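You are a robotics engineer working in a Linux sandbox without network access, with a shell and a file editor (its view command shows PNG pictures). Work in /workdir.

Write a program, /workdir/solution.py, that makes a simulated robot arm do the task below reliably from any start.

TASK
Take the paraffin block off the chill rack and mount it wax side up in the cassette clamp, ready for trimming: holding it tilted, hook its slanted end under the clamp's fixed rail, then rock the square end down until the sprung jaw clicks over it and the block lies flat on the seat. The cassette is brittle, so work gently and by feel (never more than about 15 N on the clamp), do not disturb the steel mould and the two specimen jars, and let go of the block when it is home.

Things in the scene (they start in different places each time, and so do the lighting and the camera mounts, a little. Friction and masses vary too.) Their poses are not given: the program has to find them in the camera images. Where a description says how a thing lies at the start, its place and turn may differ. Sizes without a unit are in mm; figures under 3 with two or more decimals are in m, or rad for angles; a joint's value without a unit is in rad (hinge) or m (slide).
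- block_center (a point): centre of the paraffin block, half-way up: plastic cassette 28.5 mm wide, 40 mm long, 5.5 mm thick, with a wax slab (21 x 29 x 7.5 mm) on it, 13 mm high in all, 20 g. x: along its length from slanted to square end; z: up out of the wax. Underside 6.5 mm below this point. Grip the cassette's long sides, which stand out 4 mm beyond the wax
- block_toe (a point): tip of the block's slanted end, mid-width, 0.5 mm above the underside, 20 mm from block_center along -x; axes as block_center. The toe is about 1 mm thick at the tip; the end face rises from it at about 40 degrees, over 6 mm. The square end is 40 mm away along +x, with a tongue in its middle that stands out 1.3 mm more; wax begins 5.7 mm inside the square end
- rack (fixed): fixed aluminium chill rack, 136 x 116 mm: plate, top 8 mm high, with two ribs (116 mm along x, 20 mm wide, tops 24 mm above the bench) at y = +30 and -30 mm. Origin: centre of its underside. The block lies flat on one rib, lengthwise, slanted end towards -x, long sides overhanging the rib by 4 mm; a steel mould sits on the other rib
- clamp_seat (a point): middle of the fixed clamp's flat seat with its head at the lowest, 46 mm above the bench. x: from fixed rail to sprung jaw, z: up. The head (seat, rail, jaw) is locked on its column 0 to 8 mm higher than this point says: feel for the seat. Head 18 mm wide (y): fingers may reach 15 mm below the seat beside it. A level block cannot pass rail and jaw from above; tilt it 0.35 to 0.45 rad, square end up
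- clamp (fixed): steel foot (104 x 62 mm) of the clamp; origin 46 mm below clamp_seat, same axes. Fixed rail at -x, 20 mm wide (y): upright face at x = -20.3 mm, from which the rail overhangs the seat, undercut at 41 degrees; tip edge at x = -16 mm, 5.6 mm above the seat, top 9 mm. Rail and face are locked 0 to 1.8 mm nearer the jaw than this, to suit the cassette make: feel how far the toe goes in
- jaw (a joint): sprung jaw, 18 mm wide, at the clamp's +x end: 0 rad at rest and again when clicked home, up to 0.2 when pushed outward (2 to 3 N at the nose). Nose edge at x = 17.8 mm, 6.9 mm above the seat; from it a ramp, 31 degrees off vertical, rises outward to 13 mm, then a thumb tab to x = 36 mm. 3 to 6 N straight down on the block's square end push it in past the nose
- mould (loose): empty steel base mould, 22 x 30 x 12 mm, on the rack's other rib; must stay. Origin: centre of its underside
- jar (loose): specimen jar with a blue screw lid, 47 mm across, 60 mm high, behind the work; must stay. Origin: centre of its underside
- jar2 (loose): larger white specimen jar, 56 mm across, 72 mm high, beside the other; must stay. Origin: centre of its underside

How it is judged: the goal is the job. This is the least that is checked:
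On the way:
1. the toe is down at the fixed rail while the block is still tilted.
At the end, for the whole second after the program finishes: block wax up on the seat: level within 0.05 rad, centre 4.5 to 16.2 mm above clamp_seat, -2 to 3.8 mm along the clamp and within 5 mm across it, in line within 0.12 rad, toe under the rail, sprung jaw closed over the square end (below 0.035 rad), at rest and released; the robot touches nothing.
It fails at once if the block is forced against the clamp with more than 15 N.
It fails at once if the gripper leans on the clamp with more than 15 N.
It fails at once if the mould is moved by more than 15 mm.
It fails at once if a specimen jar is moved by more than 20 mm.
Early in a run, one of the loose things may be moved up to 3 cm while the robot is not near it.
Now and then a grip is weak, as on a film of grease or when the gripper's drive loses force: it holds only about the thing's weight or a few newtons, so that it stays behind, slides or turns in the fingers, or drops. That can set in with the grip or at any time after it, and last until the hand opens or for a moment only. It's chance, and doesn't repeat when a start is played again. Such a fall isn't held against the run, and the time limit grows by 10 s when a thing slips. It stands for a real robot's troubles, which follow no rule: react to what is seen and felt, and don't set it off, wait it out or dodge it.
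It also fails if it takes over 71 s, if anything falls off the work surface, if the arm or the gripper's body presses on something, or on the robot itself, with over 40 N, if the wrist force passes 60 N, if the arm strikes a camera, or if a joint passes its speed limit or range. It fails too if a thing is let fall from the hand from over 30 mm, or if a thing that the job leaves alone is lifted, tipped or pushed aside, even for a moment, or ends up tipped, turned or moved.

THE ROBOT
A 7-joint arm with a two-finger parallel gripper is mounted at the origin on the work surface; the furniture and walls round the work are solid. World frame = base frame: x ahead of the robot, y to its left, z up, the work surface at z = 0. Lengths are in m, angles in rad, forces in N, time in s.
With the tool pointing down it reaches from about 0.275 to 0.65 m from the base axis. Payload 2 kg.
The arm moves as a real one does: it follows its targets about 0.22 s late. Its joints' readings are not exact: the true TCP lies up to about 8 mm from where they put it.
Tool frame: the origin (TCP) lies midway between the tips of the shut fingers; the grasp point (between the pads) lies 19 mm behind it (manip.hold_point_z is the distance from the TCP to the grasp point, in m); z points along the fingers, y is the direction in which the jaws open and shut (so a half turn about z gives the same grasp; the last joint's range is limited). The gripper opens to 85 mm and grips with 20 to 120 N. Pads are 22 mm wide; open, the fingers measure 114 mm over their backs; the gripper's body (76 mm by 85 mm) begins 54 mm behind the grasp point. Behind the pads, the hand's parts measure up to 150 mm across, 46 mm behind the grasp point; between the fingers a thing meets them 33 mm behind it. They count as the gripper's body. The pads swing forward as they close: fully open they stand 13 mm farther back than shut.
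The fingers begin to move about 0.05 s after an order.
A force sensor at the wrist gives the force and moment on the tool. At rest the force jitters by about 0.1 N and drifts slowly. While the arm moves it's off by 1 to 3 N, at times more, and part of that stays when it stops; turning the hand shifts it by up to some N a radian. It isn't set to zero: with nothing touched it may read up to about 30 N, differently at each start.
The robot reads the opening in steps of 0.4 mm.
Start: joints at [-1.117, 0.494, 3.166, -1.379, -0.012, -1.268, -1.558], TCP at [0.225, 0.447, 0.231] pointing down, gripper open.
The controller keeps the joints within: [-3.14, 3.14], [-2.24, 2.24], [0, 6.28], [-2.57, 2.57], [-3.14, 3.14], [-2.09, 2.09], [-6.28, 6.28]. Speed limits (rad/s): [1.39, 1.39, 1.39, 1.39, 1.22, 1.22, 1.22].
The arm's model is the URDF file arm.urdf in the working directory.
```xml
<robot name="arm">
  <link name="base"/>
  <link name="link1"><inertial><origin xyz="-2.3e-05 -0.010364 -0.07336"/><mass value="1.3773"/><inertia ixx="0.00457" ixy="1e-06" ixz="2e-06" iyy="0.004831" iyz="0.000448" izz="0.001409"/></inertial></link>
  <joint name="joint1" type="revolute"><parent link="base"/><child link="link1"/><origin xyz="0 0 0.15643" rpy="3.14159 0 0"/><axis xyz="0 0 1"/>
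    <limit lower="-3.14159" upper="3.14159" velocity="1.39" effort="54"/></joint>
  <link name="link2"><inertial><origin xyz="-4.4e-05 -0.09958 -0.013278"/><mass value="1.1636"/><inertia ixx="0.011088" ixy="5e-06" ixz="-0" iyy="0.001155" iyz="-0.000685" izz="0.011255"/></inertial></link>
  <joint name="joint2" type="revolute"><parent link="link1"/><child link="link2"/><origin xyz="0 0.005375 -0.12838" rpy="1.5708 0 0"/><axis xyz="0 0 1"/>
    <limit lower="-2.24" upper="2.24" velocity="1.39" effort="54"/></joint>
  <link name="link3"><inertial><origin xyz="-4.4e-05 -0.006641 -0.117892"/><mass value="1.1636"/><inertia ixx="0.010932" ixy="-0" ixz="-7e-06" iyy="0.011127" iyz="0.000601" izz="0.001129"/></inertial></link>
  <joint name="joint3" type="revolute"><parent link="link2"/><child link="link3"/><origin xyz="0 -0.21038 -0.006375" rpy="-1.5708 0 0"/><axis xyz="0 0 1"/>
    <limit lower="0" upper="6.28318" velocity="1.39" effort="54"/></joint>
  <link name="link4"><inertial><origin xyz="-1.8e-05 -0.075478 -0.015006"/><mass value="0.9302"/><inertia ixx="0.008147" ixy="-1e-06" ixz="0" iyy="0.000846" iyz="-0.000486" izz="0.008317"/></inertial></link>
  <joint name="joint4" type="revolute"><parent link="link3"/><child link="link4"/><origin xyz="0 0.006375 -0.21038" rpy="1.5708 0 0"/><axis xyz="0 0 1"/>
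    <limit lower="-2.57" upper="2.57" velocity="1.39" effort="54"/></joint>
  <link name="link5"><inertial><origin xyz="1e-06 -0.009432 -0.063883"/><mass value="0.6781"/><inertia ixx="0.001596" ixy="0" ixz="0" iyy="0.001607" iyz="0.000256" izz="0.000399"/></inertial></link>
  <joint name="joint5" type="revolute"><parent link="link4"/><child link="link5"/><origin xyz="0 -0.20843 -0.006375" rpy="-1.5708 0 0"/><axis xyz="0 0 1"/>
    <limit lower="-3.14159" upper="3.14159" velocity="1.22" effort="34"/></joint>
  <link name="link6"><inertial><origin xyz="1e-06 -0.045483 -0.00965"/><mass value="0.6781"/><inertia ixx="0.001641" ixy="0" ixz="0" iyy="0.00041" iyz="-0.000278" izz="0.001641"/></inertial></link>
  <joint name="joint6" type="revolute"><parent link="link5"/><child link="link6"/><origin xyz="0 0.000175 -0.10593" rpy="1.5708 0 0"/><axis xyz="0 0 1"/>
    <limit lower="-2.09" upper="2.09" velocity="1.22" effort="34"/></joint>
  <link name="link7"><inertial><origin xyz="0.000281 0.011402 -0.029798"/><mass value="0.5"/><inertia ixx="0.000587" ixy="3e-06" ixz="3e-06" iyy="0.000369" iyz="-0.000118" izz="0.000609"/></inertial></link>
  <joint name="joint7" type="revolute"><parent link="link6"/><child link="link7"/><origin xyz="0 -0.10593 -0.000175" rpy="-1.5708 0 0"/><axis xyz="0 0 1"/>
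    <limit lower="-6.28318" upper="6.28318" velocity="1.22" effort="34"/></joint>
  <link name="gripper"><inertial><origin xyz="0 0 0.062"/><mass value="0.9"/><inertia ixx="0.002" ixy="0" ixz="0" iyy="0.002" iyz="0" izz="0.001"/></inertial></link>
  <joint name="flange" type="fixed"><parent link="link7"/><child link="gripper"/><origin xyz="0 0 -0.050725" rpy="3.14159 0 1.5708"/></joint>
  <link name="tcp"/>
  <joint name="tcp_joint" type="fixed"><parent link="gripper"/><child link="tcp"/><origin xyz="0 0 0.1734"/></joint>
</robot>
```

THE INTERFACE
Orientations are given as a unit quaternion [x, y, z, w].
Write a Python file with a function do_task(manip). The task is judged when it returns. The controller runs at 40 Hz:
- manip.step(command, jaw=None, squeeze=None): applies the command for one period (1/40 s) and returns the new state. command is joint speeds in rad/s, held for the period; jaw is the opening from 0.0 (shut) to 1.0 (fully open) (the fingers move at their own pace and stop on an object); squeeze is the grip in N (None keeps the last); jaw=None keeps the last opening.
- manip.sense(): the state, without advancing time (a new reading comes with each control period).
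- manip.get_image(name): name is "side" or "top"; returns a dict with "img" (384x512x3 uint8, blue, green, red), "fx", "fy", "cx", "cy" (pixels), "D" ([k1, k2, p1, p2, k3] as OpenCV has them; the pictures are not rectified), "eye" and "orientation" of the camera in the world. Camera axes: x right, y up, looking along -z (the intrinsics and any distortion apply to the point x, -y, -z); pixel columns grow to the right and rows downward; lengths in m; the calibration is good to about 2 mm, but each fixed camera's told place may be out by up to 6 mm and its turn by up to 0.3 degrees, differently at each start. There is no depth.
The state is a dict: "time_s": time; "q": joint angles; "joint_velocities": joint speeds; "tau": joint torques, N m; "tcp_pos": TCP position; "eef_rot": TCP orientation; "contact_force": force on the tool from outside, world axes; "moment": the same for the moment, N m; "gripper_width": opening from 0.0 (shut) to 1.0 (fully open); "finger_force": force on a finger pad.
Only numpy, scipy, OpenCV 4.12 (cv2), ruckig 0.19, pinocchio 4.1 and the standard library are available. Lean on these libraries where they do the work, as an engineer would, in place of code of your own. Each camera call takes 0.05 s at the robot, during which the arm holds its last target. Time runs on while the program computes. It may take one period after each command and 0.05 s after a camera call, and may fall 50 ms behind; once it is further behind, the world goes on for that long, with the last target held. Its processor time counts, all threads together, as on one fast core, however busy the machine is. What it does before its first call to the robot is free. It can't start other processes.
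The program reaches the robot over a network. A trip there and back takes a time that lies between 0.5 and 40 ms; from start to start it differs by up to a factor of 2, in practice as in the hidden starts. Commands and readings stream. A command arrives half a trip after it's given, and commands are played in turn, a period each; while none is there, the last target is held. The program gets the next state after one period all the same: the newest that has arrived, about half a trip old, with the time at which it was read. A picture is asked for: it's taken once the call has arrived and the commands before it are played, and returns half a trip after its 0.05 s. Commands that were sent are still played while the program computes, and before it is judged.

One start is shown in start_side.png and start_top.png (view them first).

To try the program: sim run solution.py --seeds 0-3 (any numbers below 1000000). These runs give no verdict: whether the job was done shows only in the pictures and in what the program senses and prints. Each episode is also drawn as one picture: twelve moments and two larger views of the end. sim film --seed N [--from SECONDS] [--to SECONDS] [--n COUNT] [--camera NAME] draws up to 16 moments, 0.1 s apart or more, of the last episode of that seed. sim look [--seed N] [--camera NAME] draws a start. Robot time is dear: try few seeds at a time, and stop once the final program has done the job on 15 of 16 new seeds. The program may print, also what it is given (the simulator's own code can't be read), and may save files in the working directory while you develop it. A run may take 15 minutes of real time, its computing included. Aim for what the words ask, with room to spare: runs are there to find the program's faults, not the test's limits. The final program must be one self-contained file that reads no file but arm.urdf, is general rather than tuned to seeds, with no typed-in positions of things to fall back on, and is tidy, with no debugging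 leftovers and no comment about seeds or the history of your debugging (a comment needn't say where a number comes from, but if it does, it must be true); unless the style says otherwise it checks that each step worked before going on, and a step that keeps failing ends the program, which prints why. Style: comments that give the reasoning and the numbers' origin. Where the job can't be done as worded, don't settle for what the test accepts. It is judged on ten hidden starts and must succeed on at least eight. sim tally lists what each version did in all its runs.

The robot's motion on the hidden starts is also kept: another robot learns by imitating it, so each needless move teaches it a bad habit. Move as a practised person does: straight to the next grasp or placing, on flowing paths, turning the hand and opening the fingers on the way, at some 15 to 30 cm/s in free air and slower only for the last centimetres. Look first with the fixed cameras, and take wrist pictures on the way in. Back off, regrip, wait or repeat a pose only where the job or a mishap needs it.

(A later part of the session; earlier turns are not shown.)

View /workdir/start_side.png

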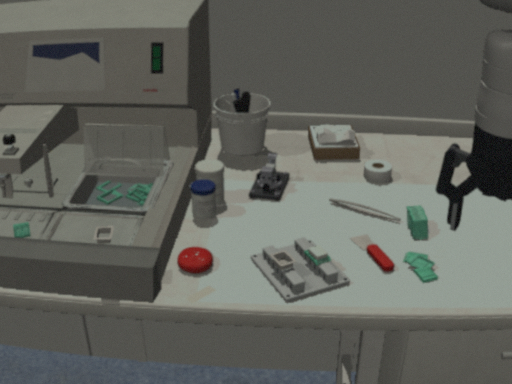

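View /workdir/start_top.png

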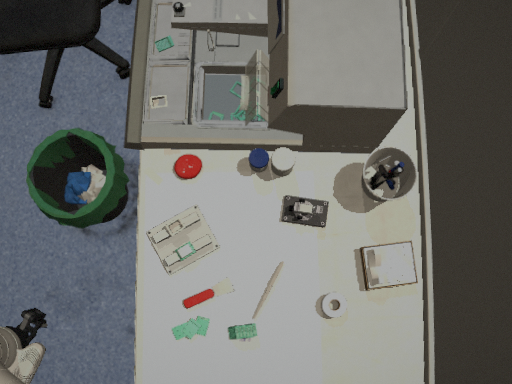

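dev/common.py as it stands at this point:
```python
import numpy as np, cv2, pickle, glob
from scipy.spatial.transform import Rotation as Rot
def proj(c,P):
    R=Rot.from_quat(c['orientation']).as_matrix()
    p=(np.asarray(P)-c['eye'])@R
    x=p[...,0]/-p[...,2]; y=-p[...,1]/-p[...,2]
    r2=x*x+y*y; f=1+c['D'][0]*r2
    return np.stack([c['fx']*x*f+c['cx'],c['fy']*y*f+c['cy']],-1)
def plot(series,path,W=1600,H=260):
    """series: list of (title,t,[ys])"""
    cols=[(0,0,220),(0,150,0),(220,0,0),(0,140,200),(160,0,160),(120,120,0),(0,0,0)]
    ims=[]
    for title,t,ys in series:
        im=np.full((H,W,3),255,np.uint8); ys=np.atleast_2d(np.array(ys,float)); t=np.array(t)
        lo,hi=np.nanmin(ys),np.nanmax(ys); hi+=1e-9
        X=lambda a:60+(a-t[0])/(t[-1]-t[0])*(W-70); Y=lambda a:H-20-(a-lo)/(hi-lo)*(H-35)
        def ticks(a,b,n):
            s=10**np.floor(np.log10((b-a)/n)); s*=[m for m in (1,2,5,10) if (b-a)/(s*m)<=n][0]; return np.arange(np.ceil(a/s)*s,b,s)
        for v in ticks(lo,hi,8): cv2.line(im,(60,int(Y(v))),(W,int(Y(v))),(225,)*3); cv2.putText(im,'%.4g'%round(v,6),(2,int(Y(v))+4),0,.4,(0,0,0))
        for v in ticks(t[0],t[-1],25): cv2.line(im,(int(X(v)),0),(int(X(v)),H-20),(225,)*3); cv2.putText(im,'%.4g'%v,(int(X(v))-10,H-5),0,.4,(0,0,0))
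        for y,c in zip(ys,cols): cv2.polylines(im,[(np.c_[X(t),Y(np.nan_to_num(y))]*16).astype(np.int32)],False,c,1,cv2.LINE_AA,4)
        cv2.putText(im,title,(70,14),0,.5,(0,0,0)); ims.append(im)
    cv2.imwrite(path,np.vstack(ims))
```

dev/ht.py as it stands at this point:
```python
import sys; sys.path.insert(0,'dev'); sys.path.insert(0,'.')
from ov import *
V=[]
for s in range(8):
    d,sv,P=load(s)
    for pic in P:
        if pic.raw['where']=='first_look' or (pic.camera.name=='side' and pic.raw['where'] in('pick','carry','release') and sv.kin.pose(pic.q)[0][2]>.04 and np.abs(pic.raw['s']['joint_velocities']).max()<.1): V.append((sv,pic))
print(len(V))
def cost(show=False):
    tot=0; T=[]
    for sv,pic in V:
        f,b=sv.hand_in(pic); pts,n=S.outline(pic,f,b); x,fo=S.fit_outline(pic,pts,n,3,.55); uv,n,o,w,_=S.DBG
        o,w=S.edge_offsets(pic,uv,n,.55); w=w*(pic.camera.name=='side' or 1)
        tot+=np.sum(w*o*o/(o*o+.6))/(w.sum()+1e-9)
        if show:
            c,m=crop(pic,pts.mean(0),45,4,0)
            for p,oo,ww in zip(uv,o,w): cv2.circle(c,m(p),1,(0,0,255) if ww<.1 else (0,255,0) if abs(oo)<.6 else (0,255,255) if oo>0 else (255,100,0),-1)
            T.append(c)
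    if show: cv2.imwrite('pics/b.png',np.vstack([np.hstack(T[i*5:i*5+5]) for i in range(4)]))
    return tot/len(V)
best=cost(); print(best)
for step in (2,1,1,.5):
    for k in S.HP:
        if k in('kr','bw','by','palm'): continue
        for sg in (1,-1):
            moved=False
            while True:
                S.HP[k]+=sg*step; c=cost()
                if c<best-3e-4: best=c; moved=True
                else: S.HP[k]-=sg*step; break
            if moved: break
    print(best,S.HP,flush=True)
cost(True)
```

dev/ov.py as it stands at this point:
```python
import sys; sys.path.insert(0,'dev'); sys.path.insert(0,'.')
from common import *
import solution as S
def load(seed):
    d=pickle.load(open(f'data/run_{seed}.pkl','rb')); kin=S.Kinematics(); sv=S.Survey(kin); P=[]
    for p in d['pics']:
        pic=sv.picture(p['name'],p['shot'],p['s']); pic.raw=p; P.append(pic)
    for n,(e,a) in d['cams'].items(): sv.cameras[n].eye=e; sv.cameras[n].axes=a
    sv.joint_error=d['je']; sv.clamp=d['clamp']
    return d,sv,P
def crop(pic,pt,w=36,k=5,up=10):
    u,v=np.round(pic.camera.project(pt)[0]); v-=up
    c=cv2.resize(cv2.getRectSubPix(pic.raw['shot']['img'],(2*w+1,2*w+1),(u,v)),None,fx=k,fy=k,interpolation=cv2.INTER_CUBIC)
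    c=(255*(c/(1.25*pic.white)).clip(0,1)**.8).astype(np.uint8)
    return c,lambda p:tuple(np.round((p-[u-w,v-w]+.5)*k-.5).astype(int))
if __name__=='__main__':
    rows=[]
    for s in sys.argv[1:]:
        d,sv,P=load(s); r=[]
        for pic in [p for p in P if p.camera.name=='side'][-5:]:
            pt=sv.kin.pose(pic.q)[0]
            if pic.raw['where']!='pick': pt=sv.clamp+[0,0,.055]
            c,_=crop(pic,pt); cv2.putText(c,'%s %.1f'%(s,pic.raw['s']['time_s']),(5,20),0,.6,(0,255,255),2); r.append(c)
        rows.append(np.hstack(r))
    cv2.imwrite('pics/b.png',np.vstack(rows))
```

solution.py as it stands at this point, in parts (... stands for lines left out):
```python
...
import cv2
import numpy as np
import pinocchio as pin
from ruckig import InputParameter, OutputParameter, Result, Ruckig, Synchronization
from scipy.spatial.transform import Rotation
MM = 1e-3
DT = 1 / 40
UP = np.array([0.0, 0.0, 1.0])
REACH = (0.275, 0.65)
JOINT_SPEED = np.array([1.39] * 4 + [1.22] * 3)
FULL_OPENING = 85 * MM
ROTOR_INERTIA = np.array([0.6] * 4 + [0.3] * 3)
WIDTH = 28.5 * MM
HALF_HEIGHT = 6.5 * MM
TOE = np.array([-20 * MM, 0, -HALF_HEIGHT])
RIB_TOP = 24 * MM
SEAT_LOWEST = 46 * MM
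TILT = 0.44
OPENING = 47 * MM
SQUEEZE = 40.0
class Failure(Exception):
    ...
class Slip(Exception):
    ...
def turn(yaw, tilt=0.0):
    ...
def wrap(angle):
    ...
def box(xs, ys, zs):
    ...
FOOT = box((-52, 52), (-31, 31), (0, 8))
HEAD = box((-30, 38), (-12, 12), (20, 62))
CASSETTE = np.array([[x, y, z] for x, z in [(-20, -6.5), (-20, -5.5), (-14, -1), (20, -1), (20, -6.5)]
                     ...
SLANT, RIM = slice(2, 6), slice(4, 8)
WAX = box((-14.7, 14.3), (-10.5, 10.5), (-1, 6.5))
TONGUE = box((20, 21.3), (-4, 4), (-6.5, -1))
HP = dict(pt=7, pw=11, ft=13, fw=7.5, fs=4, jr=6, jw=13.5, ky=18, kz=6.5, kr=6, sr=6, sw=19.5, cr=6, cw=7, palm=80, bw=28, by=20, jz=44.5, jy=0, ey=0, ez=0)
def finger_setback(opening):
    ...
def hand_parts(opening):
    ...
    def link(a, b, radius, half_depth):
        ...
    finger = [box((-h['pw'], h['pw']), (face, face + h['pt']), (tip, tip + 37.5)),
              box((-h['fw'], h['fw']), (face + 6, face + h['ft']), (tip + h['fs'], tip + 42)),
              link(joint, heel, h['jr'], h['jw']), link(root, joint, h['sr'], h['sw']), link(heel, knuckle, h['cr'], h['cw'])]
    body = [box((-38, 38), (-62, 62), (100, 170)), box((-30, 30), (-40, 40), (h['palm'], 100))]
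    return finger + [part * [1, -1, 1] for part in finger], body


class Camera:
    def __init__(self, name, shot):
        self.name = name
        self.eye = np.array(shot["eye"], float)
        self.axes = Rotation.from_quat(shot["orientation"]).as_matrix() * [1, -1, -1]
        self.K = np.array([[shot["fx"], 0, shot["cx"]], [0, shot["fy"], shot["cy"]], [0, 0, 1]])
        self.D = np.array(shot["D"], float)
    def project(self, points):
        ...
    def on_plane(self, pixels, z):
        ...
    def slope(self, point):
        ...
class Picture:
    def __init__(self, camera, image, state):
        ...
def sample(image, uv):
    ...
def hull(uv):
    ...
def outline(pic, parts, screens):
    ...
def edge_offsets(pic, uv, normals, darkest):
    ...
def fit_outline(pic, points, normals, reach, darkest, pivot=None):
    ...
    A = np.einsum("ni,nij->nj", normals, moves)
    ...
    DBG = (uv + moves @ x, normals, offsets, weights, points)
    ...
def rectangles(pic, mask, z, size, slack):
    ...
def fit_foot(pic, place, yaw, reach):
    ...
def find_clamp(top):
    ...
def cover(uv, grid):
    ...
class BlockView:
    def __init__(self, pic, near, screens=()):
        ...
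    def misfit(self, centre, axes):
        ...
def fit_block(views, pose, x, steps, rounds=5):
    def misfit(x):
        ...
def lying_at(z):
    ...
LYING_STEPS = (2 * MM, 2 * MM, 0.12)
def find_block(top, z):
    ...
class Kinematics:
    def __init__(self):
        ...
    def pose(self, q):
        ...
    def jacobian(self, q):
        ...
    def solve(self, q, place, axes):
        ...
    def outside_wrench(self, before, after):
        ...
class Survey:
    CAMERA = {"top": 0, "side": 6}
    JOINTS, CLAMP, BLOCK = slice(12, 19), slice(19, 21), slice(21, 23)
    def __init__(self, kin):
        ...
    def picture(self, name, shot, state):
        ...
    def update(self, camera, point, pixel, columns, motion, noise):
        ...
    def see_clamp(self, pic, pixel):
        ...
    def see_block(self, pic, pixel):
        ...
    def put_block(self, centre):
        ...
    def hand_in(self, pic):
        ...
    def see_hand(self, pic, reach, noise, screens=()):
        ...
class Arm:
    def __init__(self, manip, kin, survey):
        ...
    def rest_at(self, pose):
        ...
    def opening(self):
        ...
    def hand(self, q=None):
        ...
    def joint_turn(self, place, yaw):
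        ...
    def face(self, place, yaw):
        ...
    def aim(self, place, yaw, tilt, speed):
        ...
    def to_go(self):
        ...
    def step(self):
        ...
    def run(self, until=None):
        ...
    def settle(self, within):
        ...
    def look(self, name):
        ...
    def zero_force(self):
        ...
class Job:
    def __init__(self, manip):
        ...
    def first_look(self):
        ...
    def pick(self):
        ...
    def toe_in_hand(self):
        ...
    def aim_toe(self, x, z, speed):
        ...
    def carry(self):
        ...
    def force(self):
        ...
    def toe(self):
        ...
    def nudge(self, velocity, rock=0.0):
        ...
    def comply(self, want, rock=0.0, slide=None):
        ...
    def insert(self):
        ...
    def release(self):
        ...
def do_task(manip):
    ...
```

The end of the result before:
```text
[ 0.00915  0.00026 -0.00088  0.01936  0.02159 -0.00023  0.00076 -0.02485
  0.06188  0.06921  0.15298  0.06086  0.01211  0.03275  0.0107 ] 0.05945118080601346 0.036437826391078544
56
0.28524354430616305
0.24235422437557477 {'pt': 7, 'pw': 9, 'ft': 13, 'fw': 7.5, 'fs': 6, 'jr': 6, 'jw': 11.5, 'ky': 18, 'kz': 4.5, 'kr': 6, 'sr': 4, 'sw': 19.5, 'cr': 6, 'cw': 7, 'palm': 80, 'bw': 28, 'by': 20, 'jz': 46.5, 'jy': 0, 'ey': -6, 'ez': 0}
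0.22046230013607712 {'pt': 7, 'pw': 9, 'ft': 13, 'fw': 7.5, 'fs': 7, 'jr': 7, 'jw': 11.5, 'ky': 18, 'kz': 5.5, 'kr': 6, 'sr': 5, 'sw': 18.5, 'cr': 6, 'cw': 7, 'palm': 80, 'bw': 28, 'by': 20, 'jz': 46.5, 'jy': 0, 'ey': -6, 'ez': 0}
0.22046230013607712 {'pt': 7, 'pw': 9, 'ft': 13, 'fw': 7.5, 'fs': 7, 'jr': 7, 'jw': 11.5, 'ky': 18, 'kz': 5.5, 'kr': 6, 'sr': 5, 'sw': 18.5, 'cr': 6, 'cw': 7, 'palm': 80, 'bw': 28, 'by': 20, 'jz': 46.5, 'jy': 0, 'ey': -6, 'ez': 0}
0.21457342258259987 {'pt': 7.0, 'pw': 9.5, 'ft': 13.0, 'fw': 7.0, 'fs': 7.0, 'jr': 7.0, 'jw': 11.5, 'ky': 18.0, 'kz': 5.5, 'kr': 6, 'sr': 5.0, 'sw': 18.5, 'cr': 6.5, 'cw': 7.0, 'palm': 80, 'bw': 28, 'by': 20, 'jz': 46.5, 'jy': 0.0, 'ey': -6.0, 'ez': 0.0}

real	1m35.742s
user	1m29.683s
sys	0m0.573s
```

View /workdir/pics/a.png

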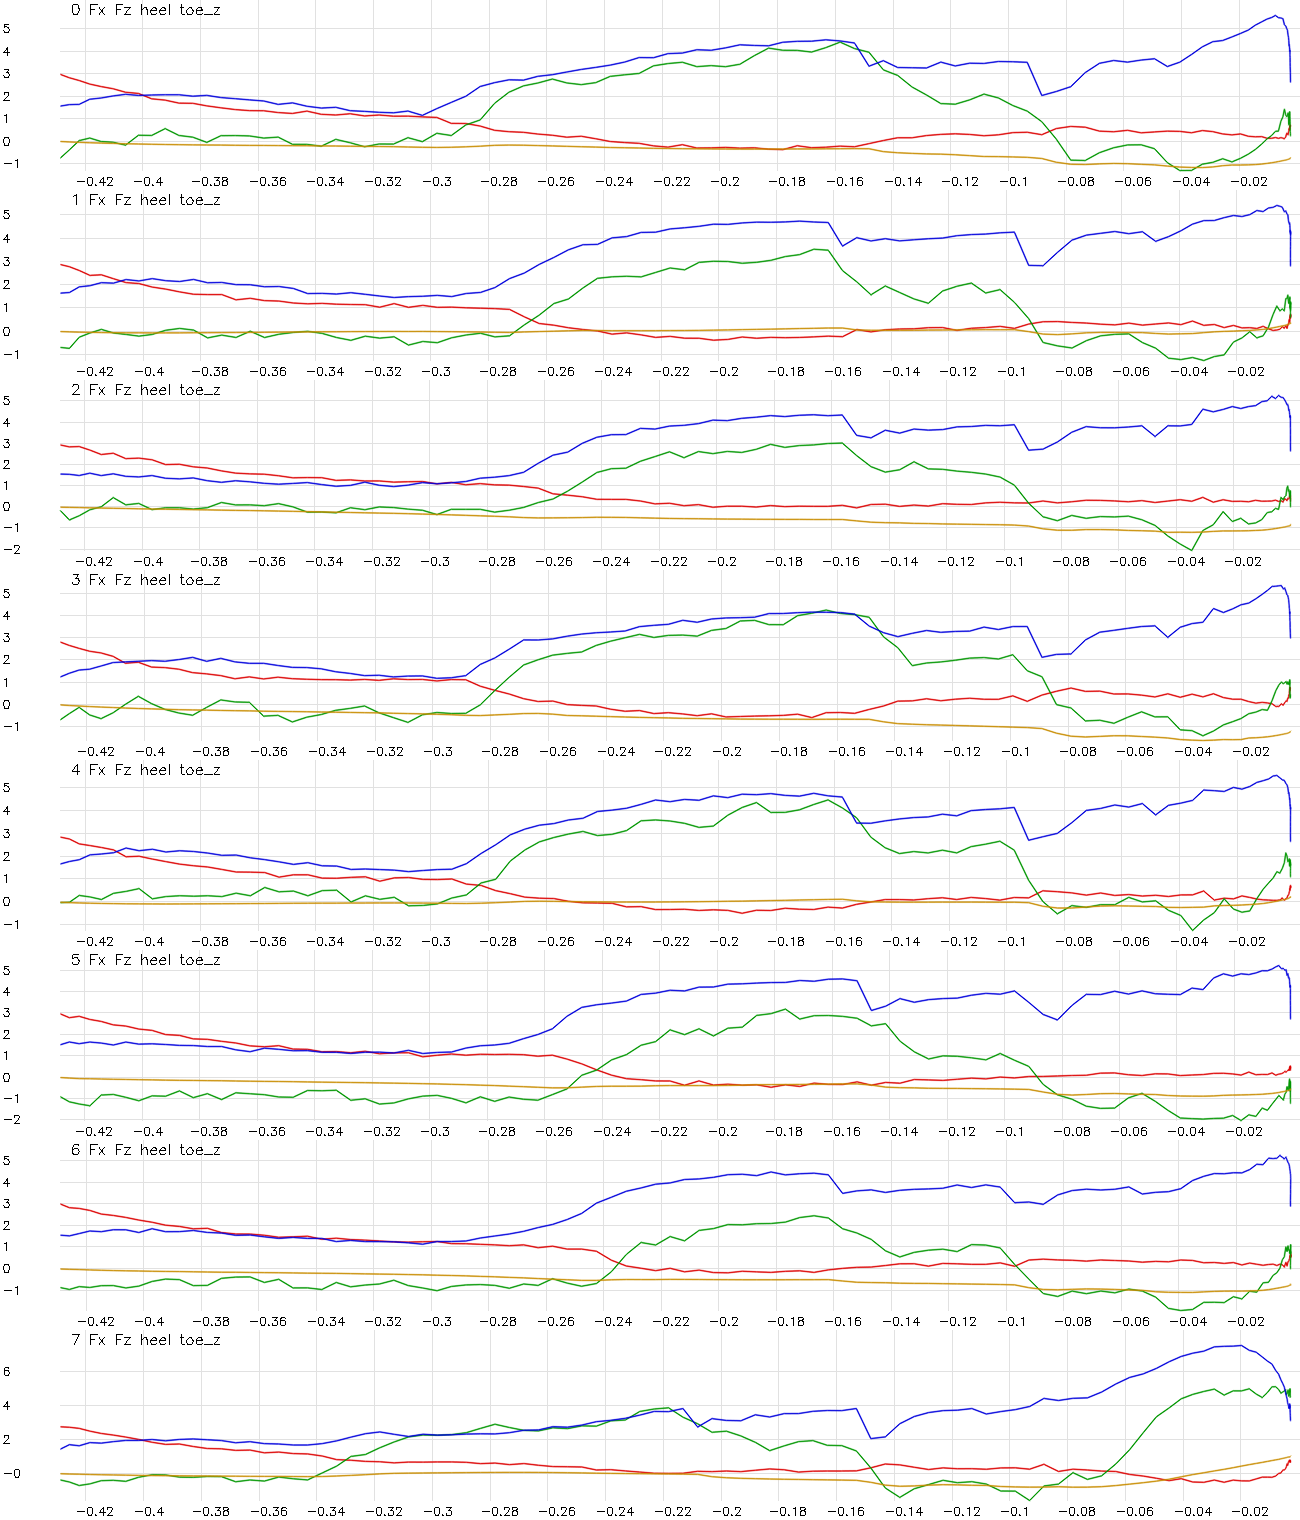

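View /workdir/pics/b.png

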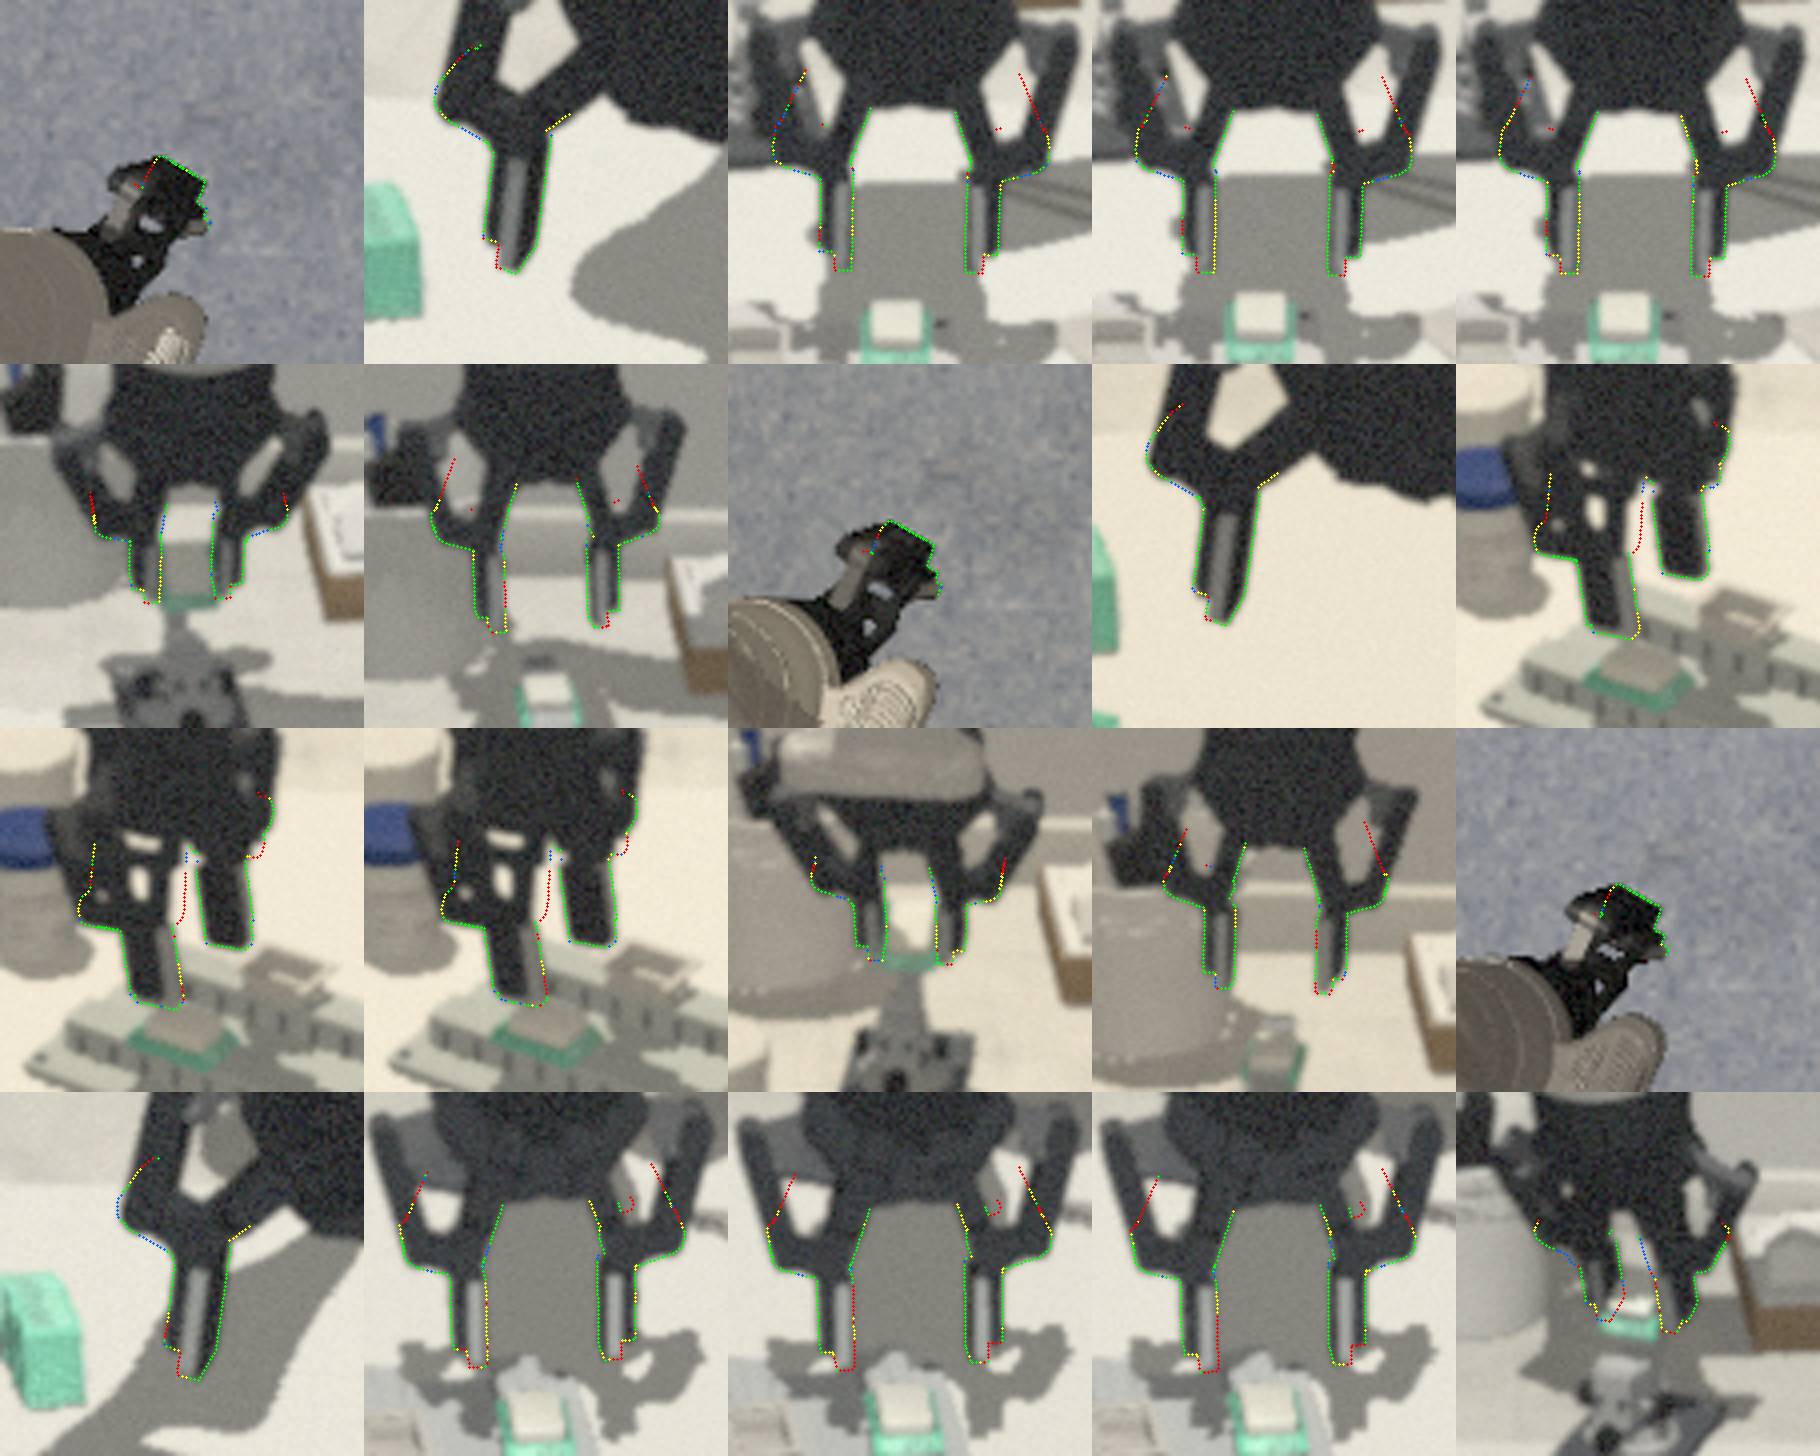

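```bash
cd /workdir; export OMP_NUM_THREADS=1; python3 - <<'E'
s=open('solution.py').read()
a=s.index('HP = dict'); b=s.index('class Camera')
s=s[:a]+'''HP = dict(pt=7, pw=11, ft=13.5, fw=7.5, fs=3, jr=6, jw=13.5, hr=6, hw=13.5, ky=18, kz=6.5, sr=5, sw=19.5, sj=13.5, cr=6, cw=13.5, ck=11, kr=6, jz=44.5, jy=0, cl=48, fi=6, pf=0)


def finger_setback(opening):
    return 57.2 * MM - np.sqrt((57.5 * MM) ** 2 - (opening / 2 - 5.7 * MM) ** 2)


def hand_parts(opening):
    h = HP
    def link(*ends):
        ring = np.exp(1j * np.pi / 4 * np.arange(8))
        return np.array([[x, p.real, p.imag] for pivot, radius, half_depth in ends
                         for p in pivot + radius * ring for x in (-half_depth, half_depth)]) * MM

    face, tip = opening / 2 / MM, finger_setback(opening) / MM
    inner_root, outer_root = 13.2 + 101.7j, 30.6 + 107.7j
    joint = face + 7.5 + h['jy'] + (tip + h['jz']) * 1j
    heel = joint + h['ky'] + h['kz'] * 1j
    span = heel - outer_root
    knuckle = outer_root + 31.8 * np.exp(1j * (np.angle(span) + np.arccos(
        (31.8 ** 2 + abs(span) ** 2 - h['cl'] ** 2) / (2 * 31.8 * abs(span)))))
    finger = [box((-h['pw'], h['pw']), (face + h['pf'], face + h['pt']), (tip, tip + 37.5)),
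              box((-h['fw'], h['fw']), (face + 6, face + h['ft']), (tip + h['fs'], tip + 42)),
              link((joint, h['jr'], h['jw']), (heel, h['hr'], h['hw'])), link((inner_root, h['sr'], h['sw']), (joint, h['sr'], h['sj'])),
              link((heel, h['cr'], h['cw']), (knuckle, h['kr'], h['ck']))]
    body = [box((-38, 38), (-40, 40), (130, 175)), box((-30, 30), (-36, 36), (82, 130)), link((outer_root, 9, 8), (knuckle - 6, 12, 8))]
    return [[part * [1, side, 1] for part in parts for side in (1, -1)] for parts in (finger, body)]


'''+s[b:]
open('solution.py','w').write(s)
E
sed -i "s/if k in('kr','bw','by','palm')/if k in('fi','pf')/; s/for step in (2,1,1,.5)/for step in (1,1,.5,.5)/; s/best-3e-4/best-6e-4/" dev/ht.py; time python3 dev/ht.py
```

View /workdir/pics/b.png

```text
56
0.24959748418981648
0.18759109622228518 {'pt': 7, 'pw': 9, 'ft': 12.5, 'fw': 7.5, 'fs': 6, 'jr': 4, 'jw': 13.5, 'hr': 6, 'hw': 10.5, 'ky': 18, 'kz': 6.5, 'sr': 5, 'sw': 19.5, 'sj': 11.5, 'cr': 5, 'cw': 13.5, 'ck': 11, 'kr': 6, 'jz': 43.5, 'jy': 0, 'cl': 48, 'fi': 6, 'pf': 0}
0.16676865051734388 {'pt': 7, 'pw': 10, 'ft': 12.5, 'fw': 7.5, 'fs': 7, 'jr': 1, 'jw': 13.5, 'hr': 6, 'hw': 8.5, 'ky': 18, 'kz': 6.5, 'sr': 6, 'sw': 18.5, 'sj': 10.5, 'cr': 5, 'cw': 12.5, 'ck': 12, 'kr': 6, 'jz': 43.5, 'jy': 0, 'cl': 47, 'fi': 6, 'pf': 0}
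0.14545688868519058 {'pt': 6.5, 'pw': 10.0, 'ft': 13.0, 'fw': 7.0, 'fs': 7.0, 'jr': 1.5, 'jw': 13.5, 'hr': 6.0, 'hw': 8.5, 'ky': 18.5, 'kz': 6.5, 'sr': 5.5, 'sw': 18.5, 'sj': 10.5, 'cr': 5.5, 'cw': 12.0, 'ck': 12.0, 'kr': 6.0, 'jz': 44.0, 'jy': 0.0, 'cl': 47.0, 'fi': 6, 'pf': 0}
0.1434337564866182 {'pt': 6.5, 'pw': 9.5, 'ft': 13.0, 'fw': 7.0, 'fs': 7.0, 'jr': 1.5, 'jw': 13.5, 'hr': 6.0, 'hw': 8.5, 'ky': 18.5, 'kz': 6.5, 'sr': 5.5, 'sw': 18.5, 'sj': 10.5, 'cr': 5.5, 'cw': 12.0, 'ck': 12.0, 'kr': 6.0, 'jz': 44.0, 'jy': 0.0, 'cl': 47.0, 'fi': 6, 'pf': 0}

real	2m31.352s
user	2m21.166s
sys	0m0.687s
```

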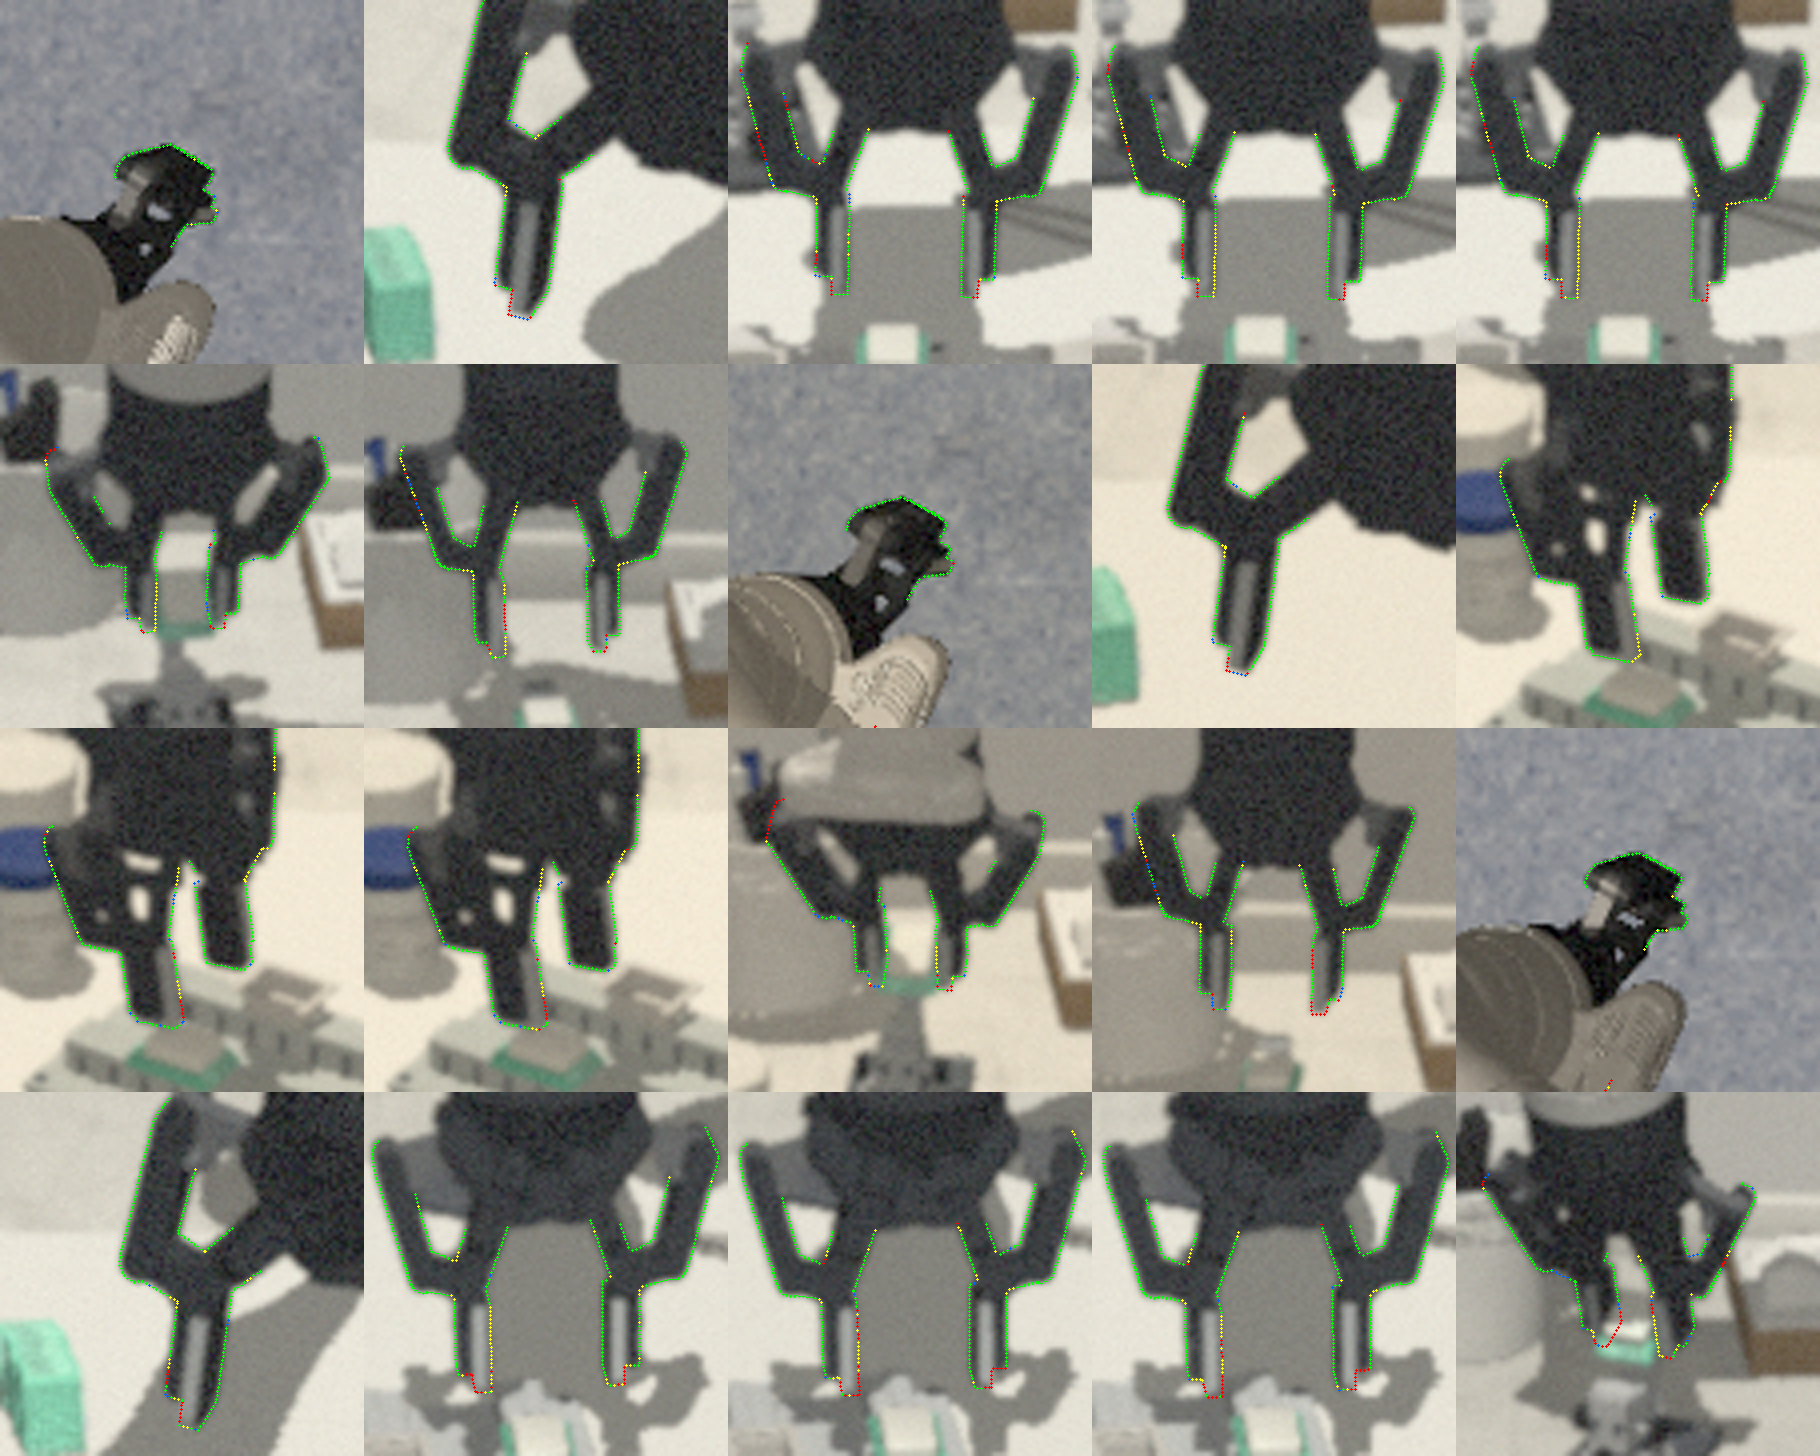

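```bash
cd /workdir; export OMP_NUM_THREADS=1; sed -i "s/^HP = .*/HP = {'pt': 6.5, 'pw': 10, 'ft': 13.0, 'fw': 7.0, 'fs': 7.0, 'jr': 2, 'jw': 13, 'hr': 6.0, 'hw': 8.5, 'ky': 18.5, 'kz': 6.5, 'sr': 5.5, 'sw': 18.5, 'sj': 10.5, 'cr': 5.5, 'cw': 12.0, 'ck': 12.0, 'kr': 6.0, 'jz': 44.0, 'jy': 0.0, 'cl': 47.0, 'fi': 6, 'pf': 0}/" solution.py
cat > dev/rp.py <<'E'
import sys,io,contextlib; sys.path.insert(0,'dev'); sys.path.insert(0,'.')
from common import *
import solution as S
np.set_printoptions(suppress=True,linewidth=160)
class Fake:
    def __init__(s,d): s.p=list(d['pics']); s.s=s.p[0]['before']
    def sense(s): return s.s
    def get_image(s,n): p=s.p.pop(0); s.s=p['s']; return p['shot']
def resid(sv,pic,reach=6):
    f,b=sv.hand_in(pic); pts,n=S.outline(pic,f,b)
    if len(pts)<20: return np.zeros(2),0,0
    x,fo=S.fit_outline(pic,pts,n,reach,.55); return x,fo.sum(),len(fo)
for seed in range(8):
    d=pickle.load(open(f'data/run_{seed}.pkl','rb')); m=Fake(d); j=S.Job(m); sv=j.survey
    with contextlib.redirect_stdout(io.StringIO()): j.first_look()
    print('seed',seed,'yaw %.2f'%j.block_yaw)
    for p in d['pics'][2:]:
        pic=sv.picture(p['name'],p['shot'],p['s']); a,b=p['before'],p['s']
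        mv=pic.camera.project(sv.kin.pose(b['q'])[0])[0]-pic.camera.project(sv.kin.pose(a['q'])[0])[0]
        x,n,N=resid(sv,pic)
        if seed<4: print('  ',p['name'],p['where'],'%.3f %.3f'%(a['time_s'],b['time_s']-a['time_s']),'move',mv.round(1),'res',x.round(2),'res+move',(x+mv).round(2),n,N)
E
python3 dev/rp.py | head -75
```

```text
seed 0 yaw -1.56
   top pick 0.675 0.050 move [ 4.6 -2.8] res [-4.93  2.77] res+move [-0.33  0.01] 45 71
   side pick 0.750 0.050 move [-5.6 -1.1] res [5.44 1.13] res+move [-0.14  0.01] 341 382
   top pick 1.150 0.050 move [ 5.6 -3.3] res [-5.42  3.6 ] res+move [0.18 0.29] 35 69
   side pick 1.225 0.050 move [-5.4 -1.1] res [5.6  0.97] res+move [ 0.21 -0.16] 351 377
   top pick 1.625 0.058 move [ 5.9 -3.5] res [-4.12  3.39] res+move [ 1.76 -0.11] 27 71
   side pick 1.708 0.050 move [-4.2 -0.9] res [4.75 0.64] res+move [ 0.56 -0.26] 312 351
   side pick 2.808 0.050 move [-0.2  1. ] res [ 1.47 -1.19] res+move [ 1.31 -0.17] 274 321
   side pick 3.008 0.050 move [-0.1  0.2] res [ 1.39 -0.26] res+move [ 1.34 -0.09] 275 322
   side pick 3.208 0.050 move [-0.  0.] res [ 1.39 -0.17] res+move [ 1.37 -0.15] 271 322
   top pick 3.408 0.050 move [-0.1 -0. ] res [1.1  0.95] res+move [0.97 0.91] 19 61
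   side pick 5.033 0.050 move [0. 0.] res [ 1.55 -0.21] res+move [ 1.55 -0.21] 250 310
   side carry 7.733 0.050 move [-0.1  0.1] res [2.55 0.18] res+move [2.49 0.24] 170 196
   top carry 7.783 0.050 move [ 0. -0.] res [1.05 2.3 ] res+move [1.05 2.27] 33 54
   side insert 11.633 0.050 move [0. 0.] res [2.55 0.1 ] res+move [2.56 0.1 ] 177 197
   side insert 14.708 0.050 move [ 0. -0.] res [2.41 0.48] res+move [2.41 0.48] 231 272
   side release 16.283 0.050 move [ 0.  -0.3] res [2.19 0.87] res+move [2.22 0.52] 248 294
seed 1 yaw -0.51
   top pick 0.775 0.050 move [ 4.8 -4.3] res [-5.98  4.19] res+move [-1.16 -0.08] 46 66
   side pick 0.850 0.050 move [-6.9 -1.4] res [6.36 1.75] res+move [-0.53  0.39] 248 302
   top pick 1.275 0.050 move [ 4.9 -4.2] res [-5.59  4.19] res+move [-0.73 -0.03] 37 56
   side pick 1.350 0.050 move [-6.1 -1.3] res [6.69 1.27] res+move [ 0.57 -0.06] 125 191
   top pick 1.725 0.050 move [ 4.6 -4. ] res [-4.66  3.98] res+move [-0.09  0.03] 39 61
   side pick 1.800 0.058 move [-6.1 -1.4] res [7.3  1.44] res+move [1.16 0.07] 78 122
   side pick 2.858 0.050 move [-0.   1.1] res [ 1.33 -1.79] res+move [ 1.29 -0.71] 192 222
   side pick 3.058 0.050 move [-0.   0.2] res [ 1.4  -0.87] res+move [ 1.36 -0.71] 192 220
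   side pick 3.258 0.050 move [-0.  0.] res [ 1.36 -0.76] res+move [ 1.35 -0.74] 189 220
   top pick 3.458 0.050 move [-0.1 -0. ] res [1.01 1.56] res+move [0.9  1.52] 40 61
   side pick 5.083 0.050 move [ 0. -0.] res [ 1.31 -0.58] res+move [ 1.31 -0.58] 98 150
   side carry 7.833 0.050 move [-0.   0.1] res [ 2.45 -0.64] res+move [ 2.44 -0.56] 164 194
   top carry 7.883 0.050 move [ 0. -0.] res [0.8  2.36] res+move [0.81 2.36] 38 52
   side insert 11.833 0.050 move [0. 0.] res [ 2.41 -0.66] res+move [ 2.42 -0.66] 166 189
   side insert 14.908 0.050 move [-0. -0.] res [ 2.63 -0.37] res+move [ 2.62 -0.37] 236 271
   side release 16.483 0.050 move [ 0.  -0.3] res [2.52 0.21] res+move [ 2.54 -0.13] 247 286
seed 2 yaw -1.44
   top pick 0.625 0.050 move [ 3.7 -3.1] res [-3.97  3.17] res+move [-0.24  0.07] 46 77
   side pick 0.700 0.050 move [-6.1 -0.7] res [6.28 0.95] res+move [0.21 0.22] 284 344
   top pick 1.100 0.050 move [ 4.8 -4. ] res [-4.64  4.  ] res+move [0.16 0.03] 36 71
   side pick 1.175 0.050 move [-6.2 -0.8] res [6.53 1.05] res+move [0.34 0.22] 308 373
   top pick 1.575 0.050 move [ 4.4 -3.7] res [-3.94  3.27] res+move [ 0.47 -0.39] 22 67
   side pick 1.650 0.058 move [-6.1 -0.8] res [6.59 1.12] res+move [0.47 0.28] 291 355
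   side pick 2.758 0.050 move [-0.1  1.1] res [ 0.29 -1.26] res+move [ 0.23 -0.19] 273 321
   side pick 2.958 0.050 move [-0.   0.2] res [ 0.31 -0.15] res+move [0.27 0.03] 268 320
   side pick 3.158 0.050 move [-0.  0.] res [ 0.29 -0.01] res+move [0.28 0.01] 269 320
   top pick 3.358 0.050 move [-0.1 -0. ] res [ 0.17 -0.74] res+move [ 0.1  -0.78] 5 61
   side pick 4.983 0.050 move [0. 0.] res [ 0.25 -0.05] res+move [ 0.25 -0.05] 243 301
   side carry 7.808 0.050 move [-0.   0.1] res [0.87 0.3 ] res+move [0.82 0.38] 148 198
   top carry 7.858 0.050 move [ 0. -0.] res [1.01 0.74] res+move [1.01 0.72] 45 51
   side insert 11.258 0.050 move [-0.  0.] res [0.91 0.33] res+move [0.91 0.33] 149 194
   side insert 14.333 0.050 move [-0.  0.] res [0.85 0.44] res+move [0.85 0.44] 185 252
   side release 15.908 0.050 move [ 0.  -0.3] res [0.77 0.64] res+move [0.8 0.3] 221 262
seed 3 yaw -1.38
   top pick 0.675 0.050 move [ 3.9 -4. ] res [-3.75  4.19] res+move [0.15 0.23] 46 76
   side pick 0.750 0.050 move [-7.  -1.1] res [6.79 1.27] res+move [-0.2   0.19] 357 389
   top pick 1.175 0.050 move [ 4.2 -4.5] res [-3.27  4.47] res+move [ 0.95 -0.08] 34 68
   side pick 1.250 0.058 move [-7.8 -1.4] res [7.5  1.42] res+move [-0.34  0.03] 334 375
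   top pick 1.658 0.050 move [ 4.  -4.3] res [-2.46  4.  ] res+move [ 1.56 -0.31] 16 66
   side pick 1.733 0.050 move [-6.  -1.1] res [5.82 0.56] res+move [-0.2  -0.54] 334 356
   side pick 2.783 0.050 move [-0.   1.1] res [ 0.33 -2.  ] res+move [ 0.29 -0.88] 301 330
   side pick 2.983 0.050 move [-0.   0.2] res [ 0.33 -1.02] res+move [ 0.3  -0.84] 300 329
   side pick 3.183 0.050 move [-0.  0.] res [ 0.32 -0.84] res+move [ 0.3  -0.82] 292 329
   top pick 3.383 0.050 move [-0.1  0.1] res [3. 6.] res+move [2.92 6.05] 0 58
   side pick 5.008 0.050 move [-0. -0.] res [ 0.39 -0.79] res+move [ 0.39 -0.79] 266 305
   side carry 7.983 0.050 move [-0.   0.1] res [ 1.96 -0.87] res+move [ 1.92 -0.79] 172 202
   top carry 8.033 0.050 move [ 0. -0.] res [2.32 1.38] res+move [2.32 1.36] 29 54
   side insert 11.708 0.050 move [0. 0.] res [ 1.85 -0.99] res+move [ 1.86 -0.99] 168 199
   side insert 14.783 0.050 move [0. 0.] res [ 1.83 -0.79] res+move [ 1.83 -0.79] 226 263
   side release 16.358 0.058 move [ 0.  -0.4] res [ 1.8  -0.48] res+move [ 1.85 -0.86] 235 274
seed 4 yaw -0.44
seed 5 yaw -1.39
seed 6 yaw -1.04
seed 7 yaw -1.42
```

```bash
cd /workdir; export OMP_NUM_THREADS=1; cat > dev/mv.py <<'E'
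import sys; sys.path.insert(0,'dev'); sys.path.insert(0,'.')
from ov import *
rows=[]
for s in range(8):
    d,sv,P=load(s); sd=[p for p in P if p.camera.name=='side']
    a=sd[0].grey
    rows.append(np.hstack([cv2.resize(np.clip(128+2*(p.grey-a),0,255)[140:310,170:380].astype(np.uint8),None,fx=1.1,fy=1.1) for p in (sd[1],sd[3],sd[4],sd[-1])]))
cv2.imwrite('pics/a.png',np.vstack([np.hstack(rows[i*2:i*2+2]) for i in range(4)]))
E
python3 dev/mv.py
```

View /workdir/pics/a.png

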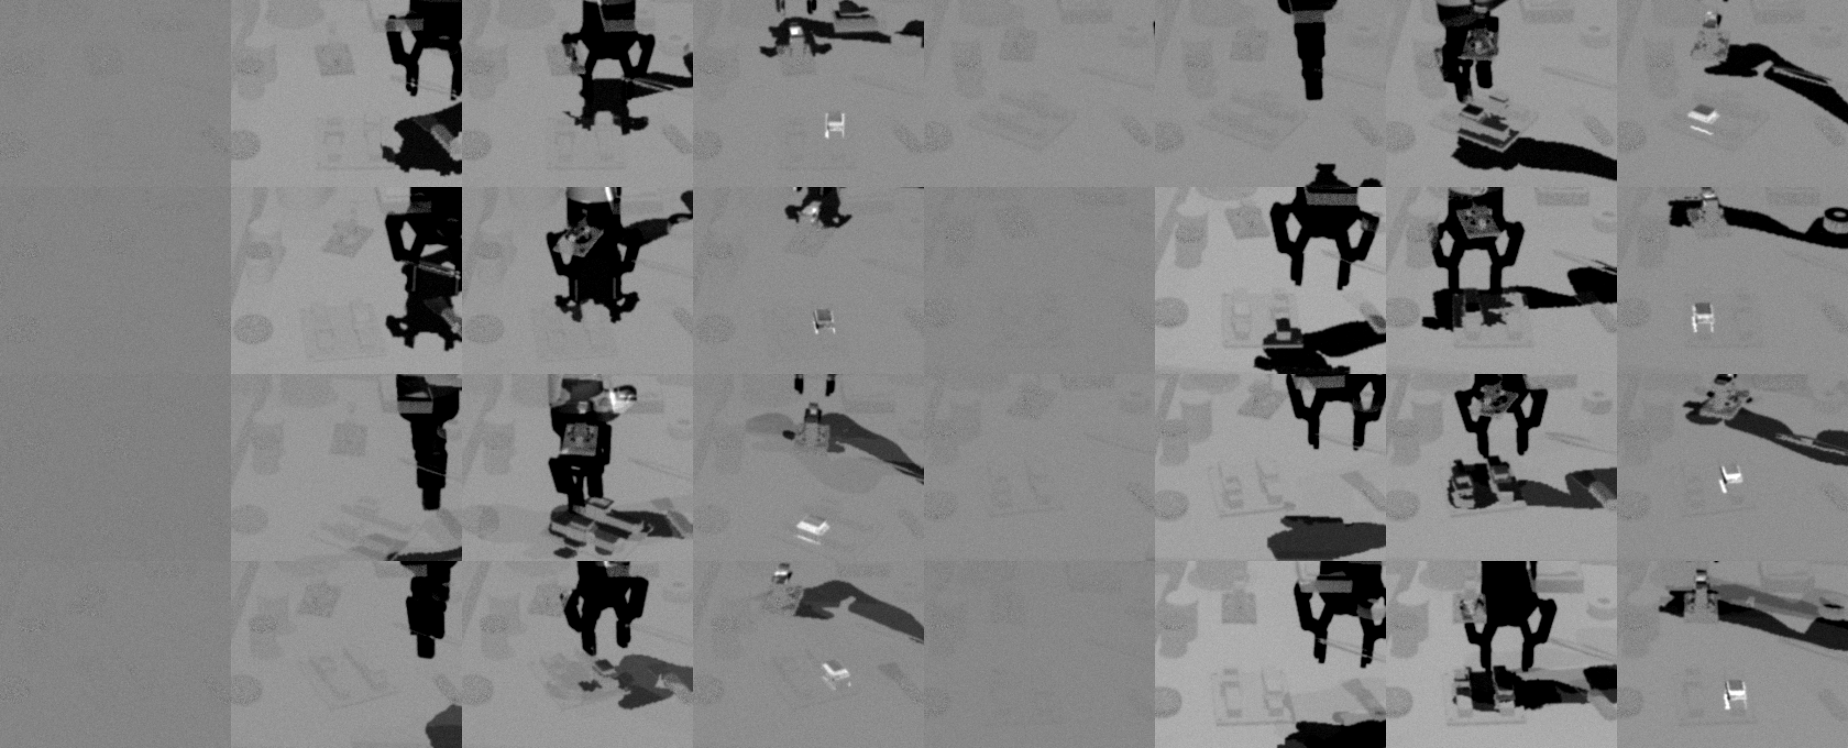

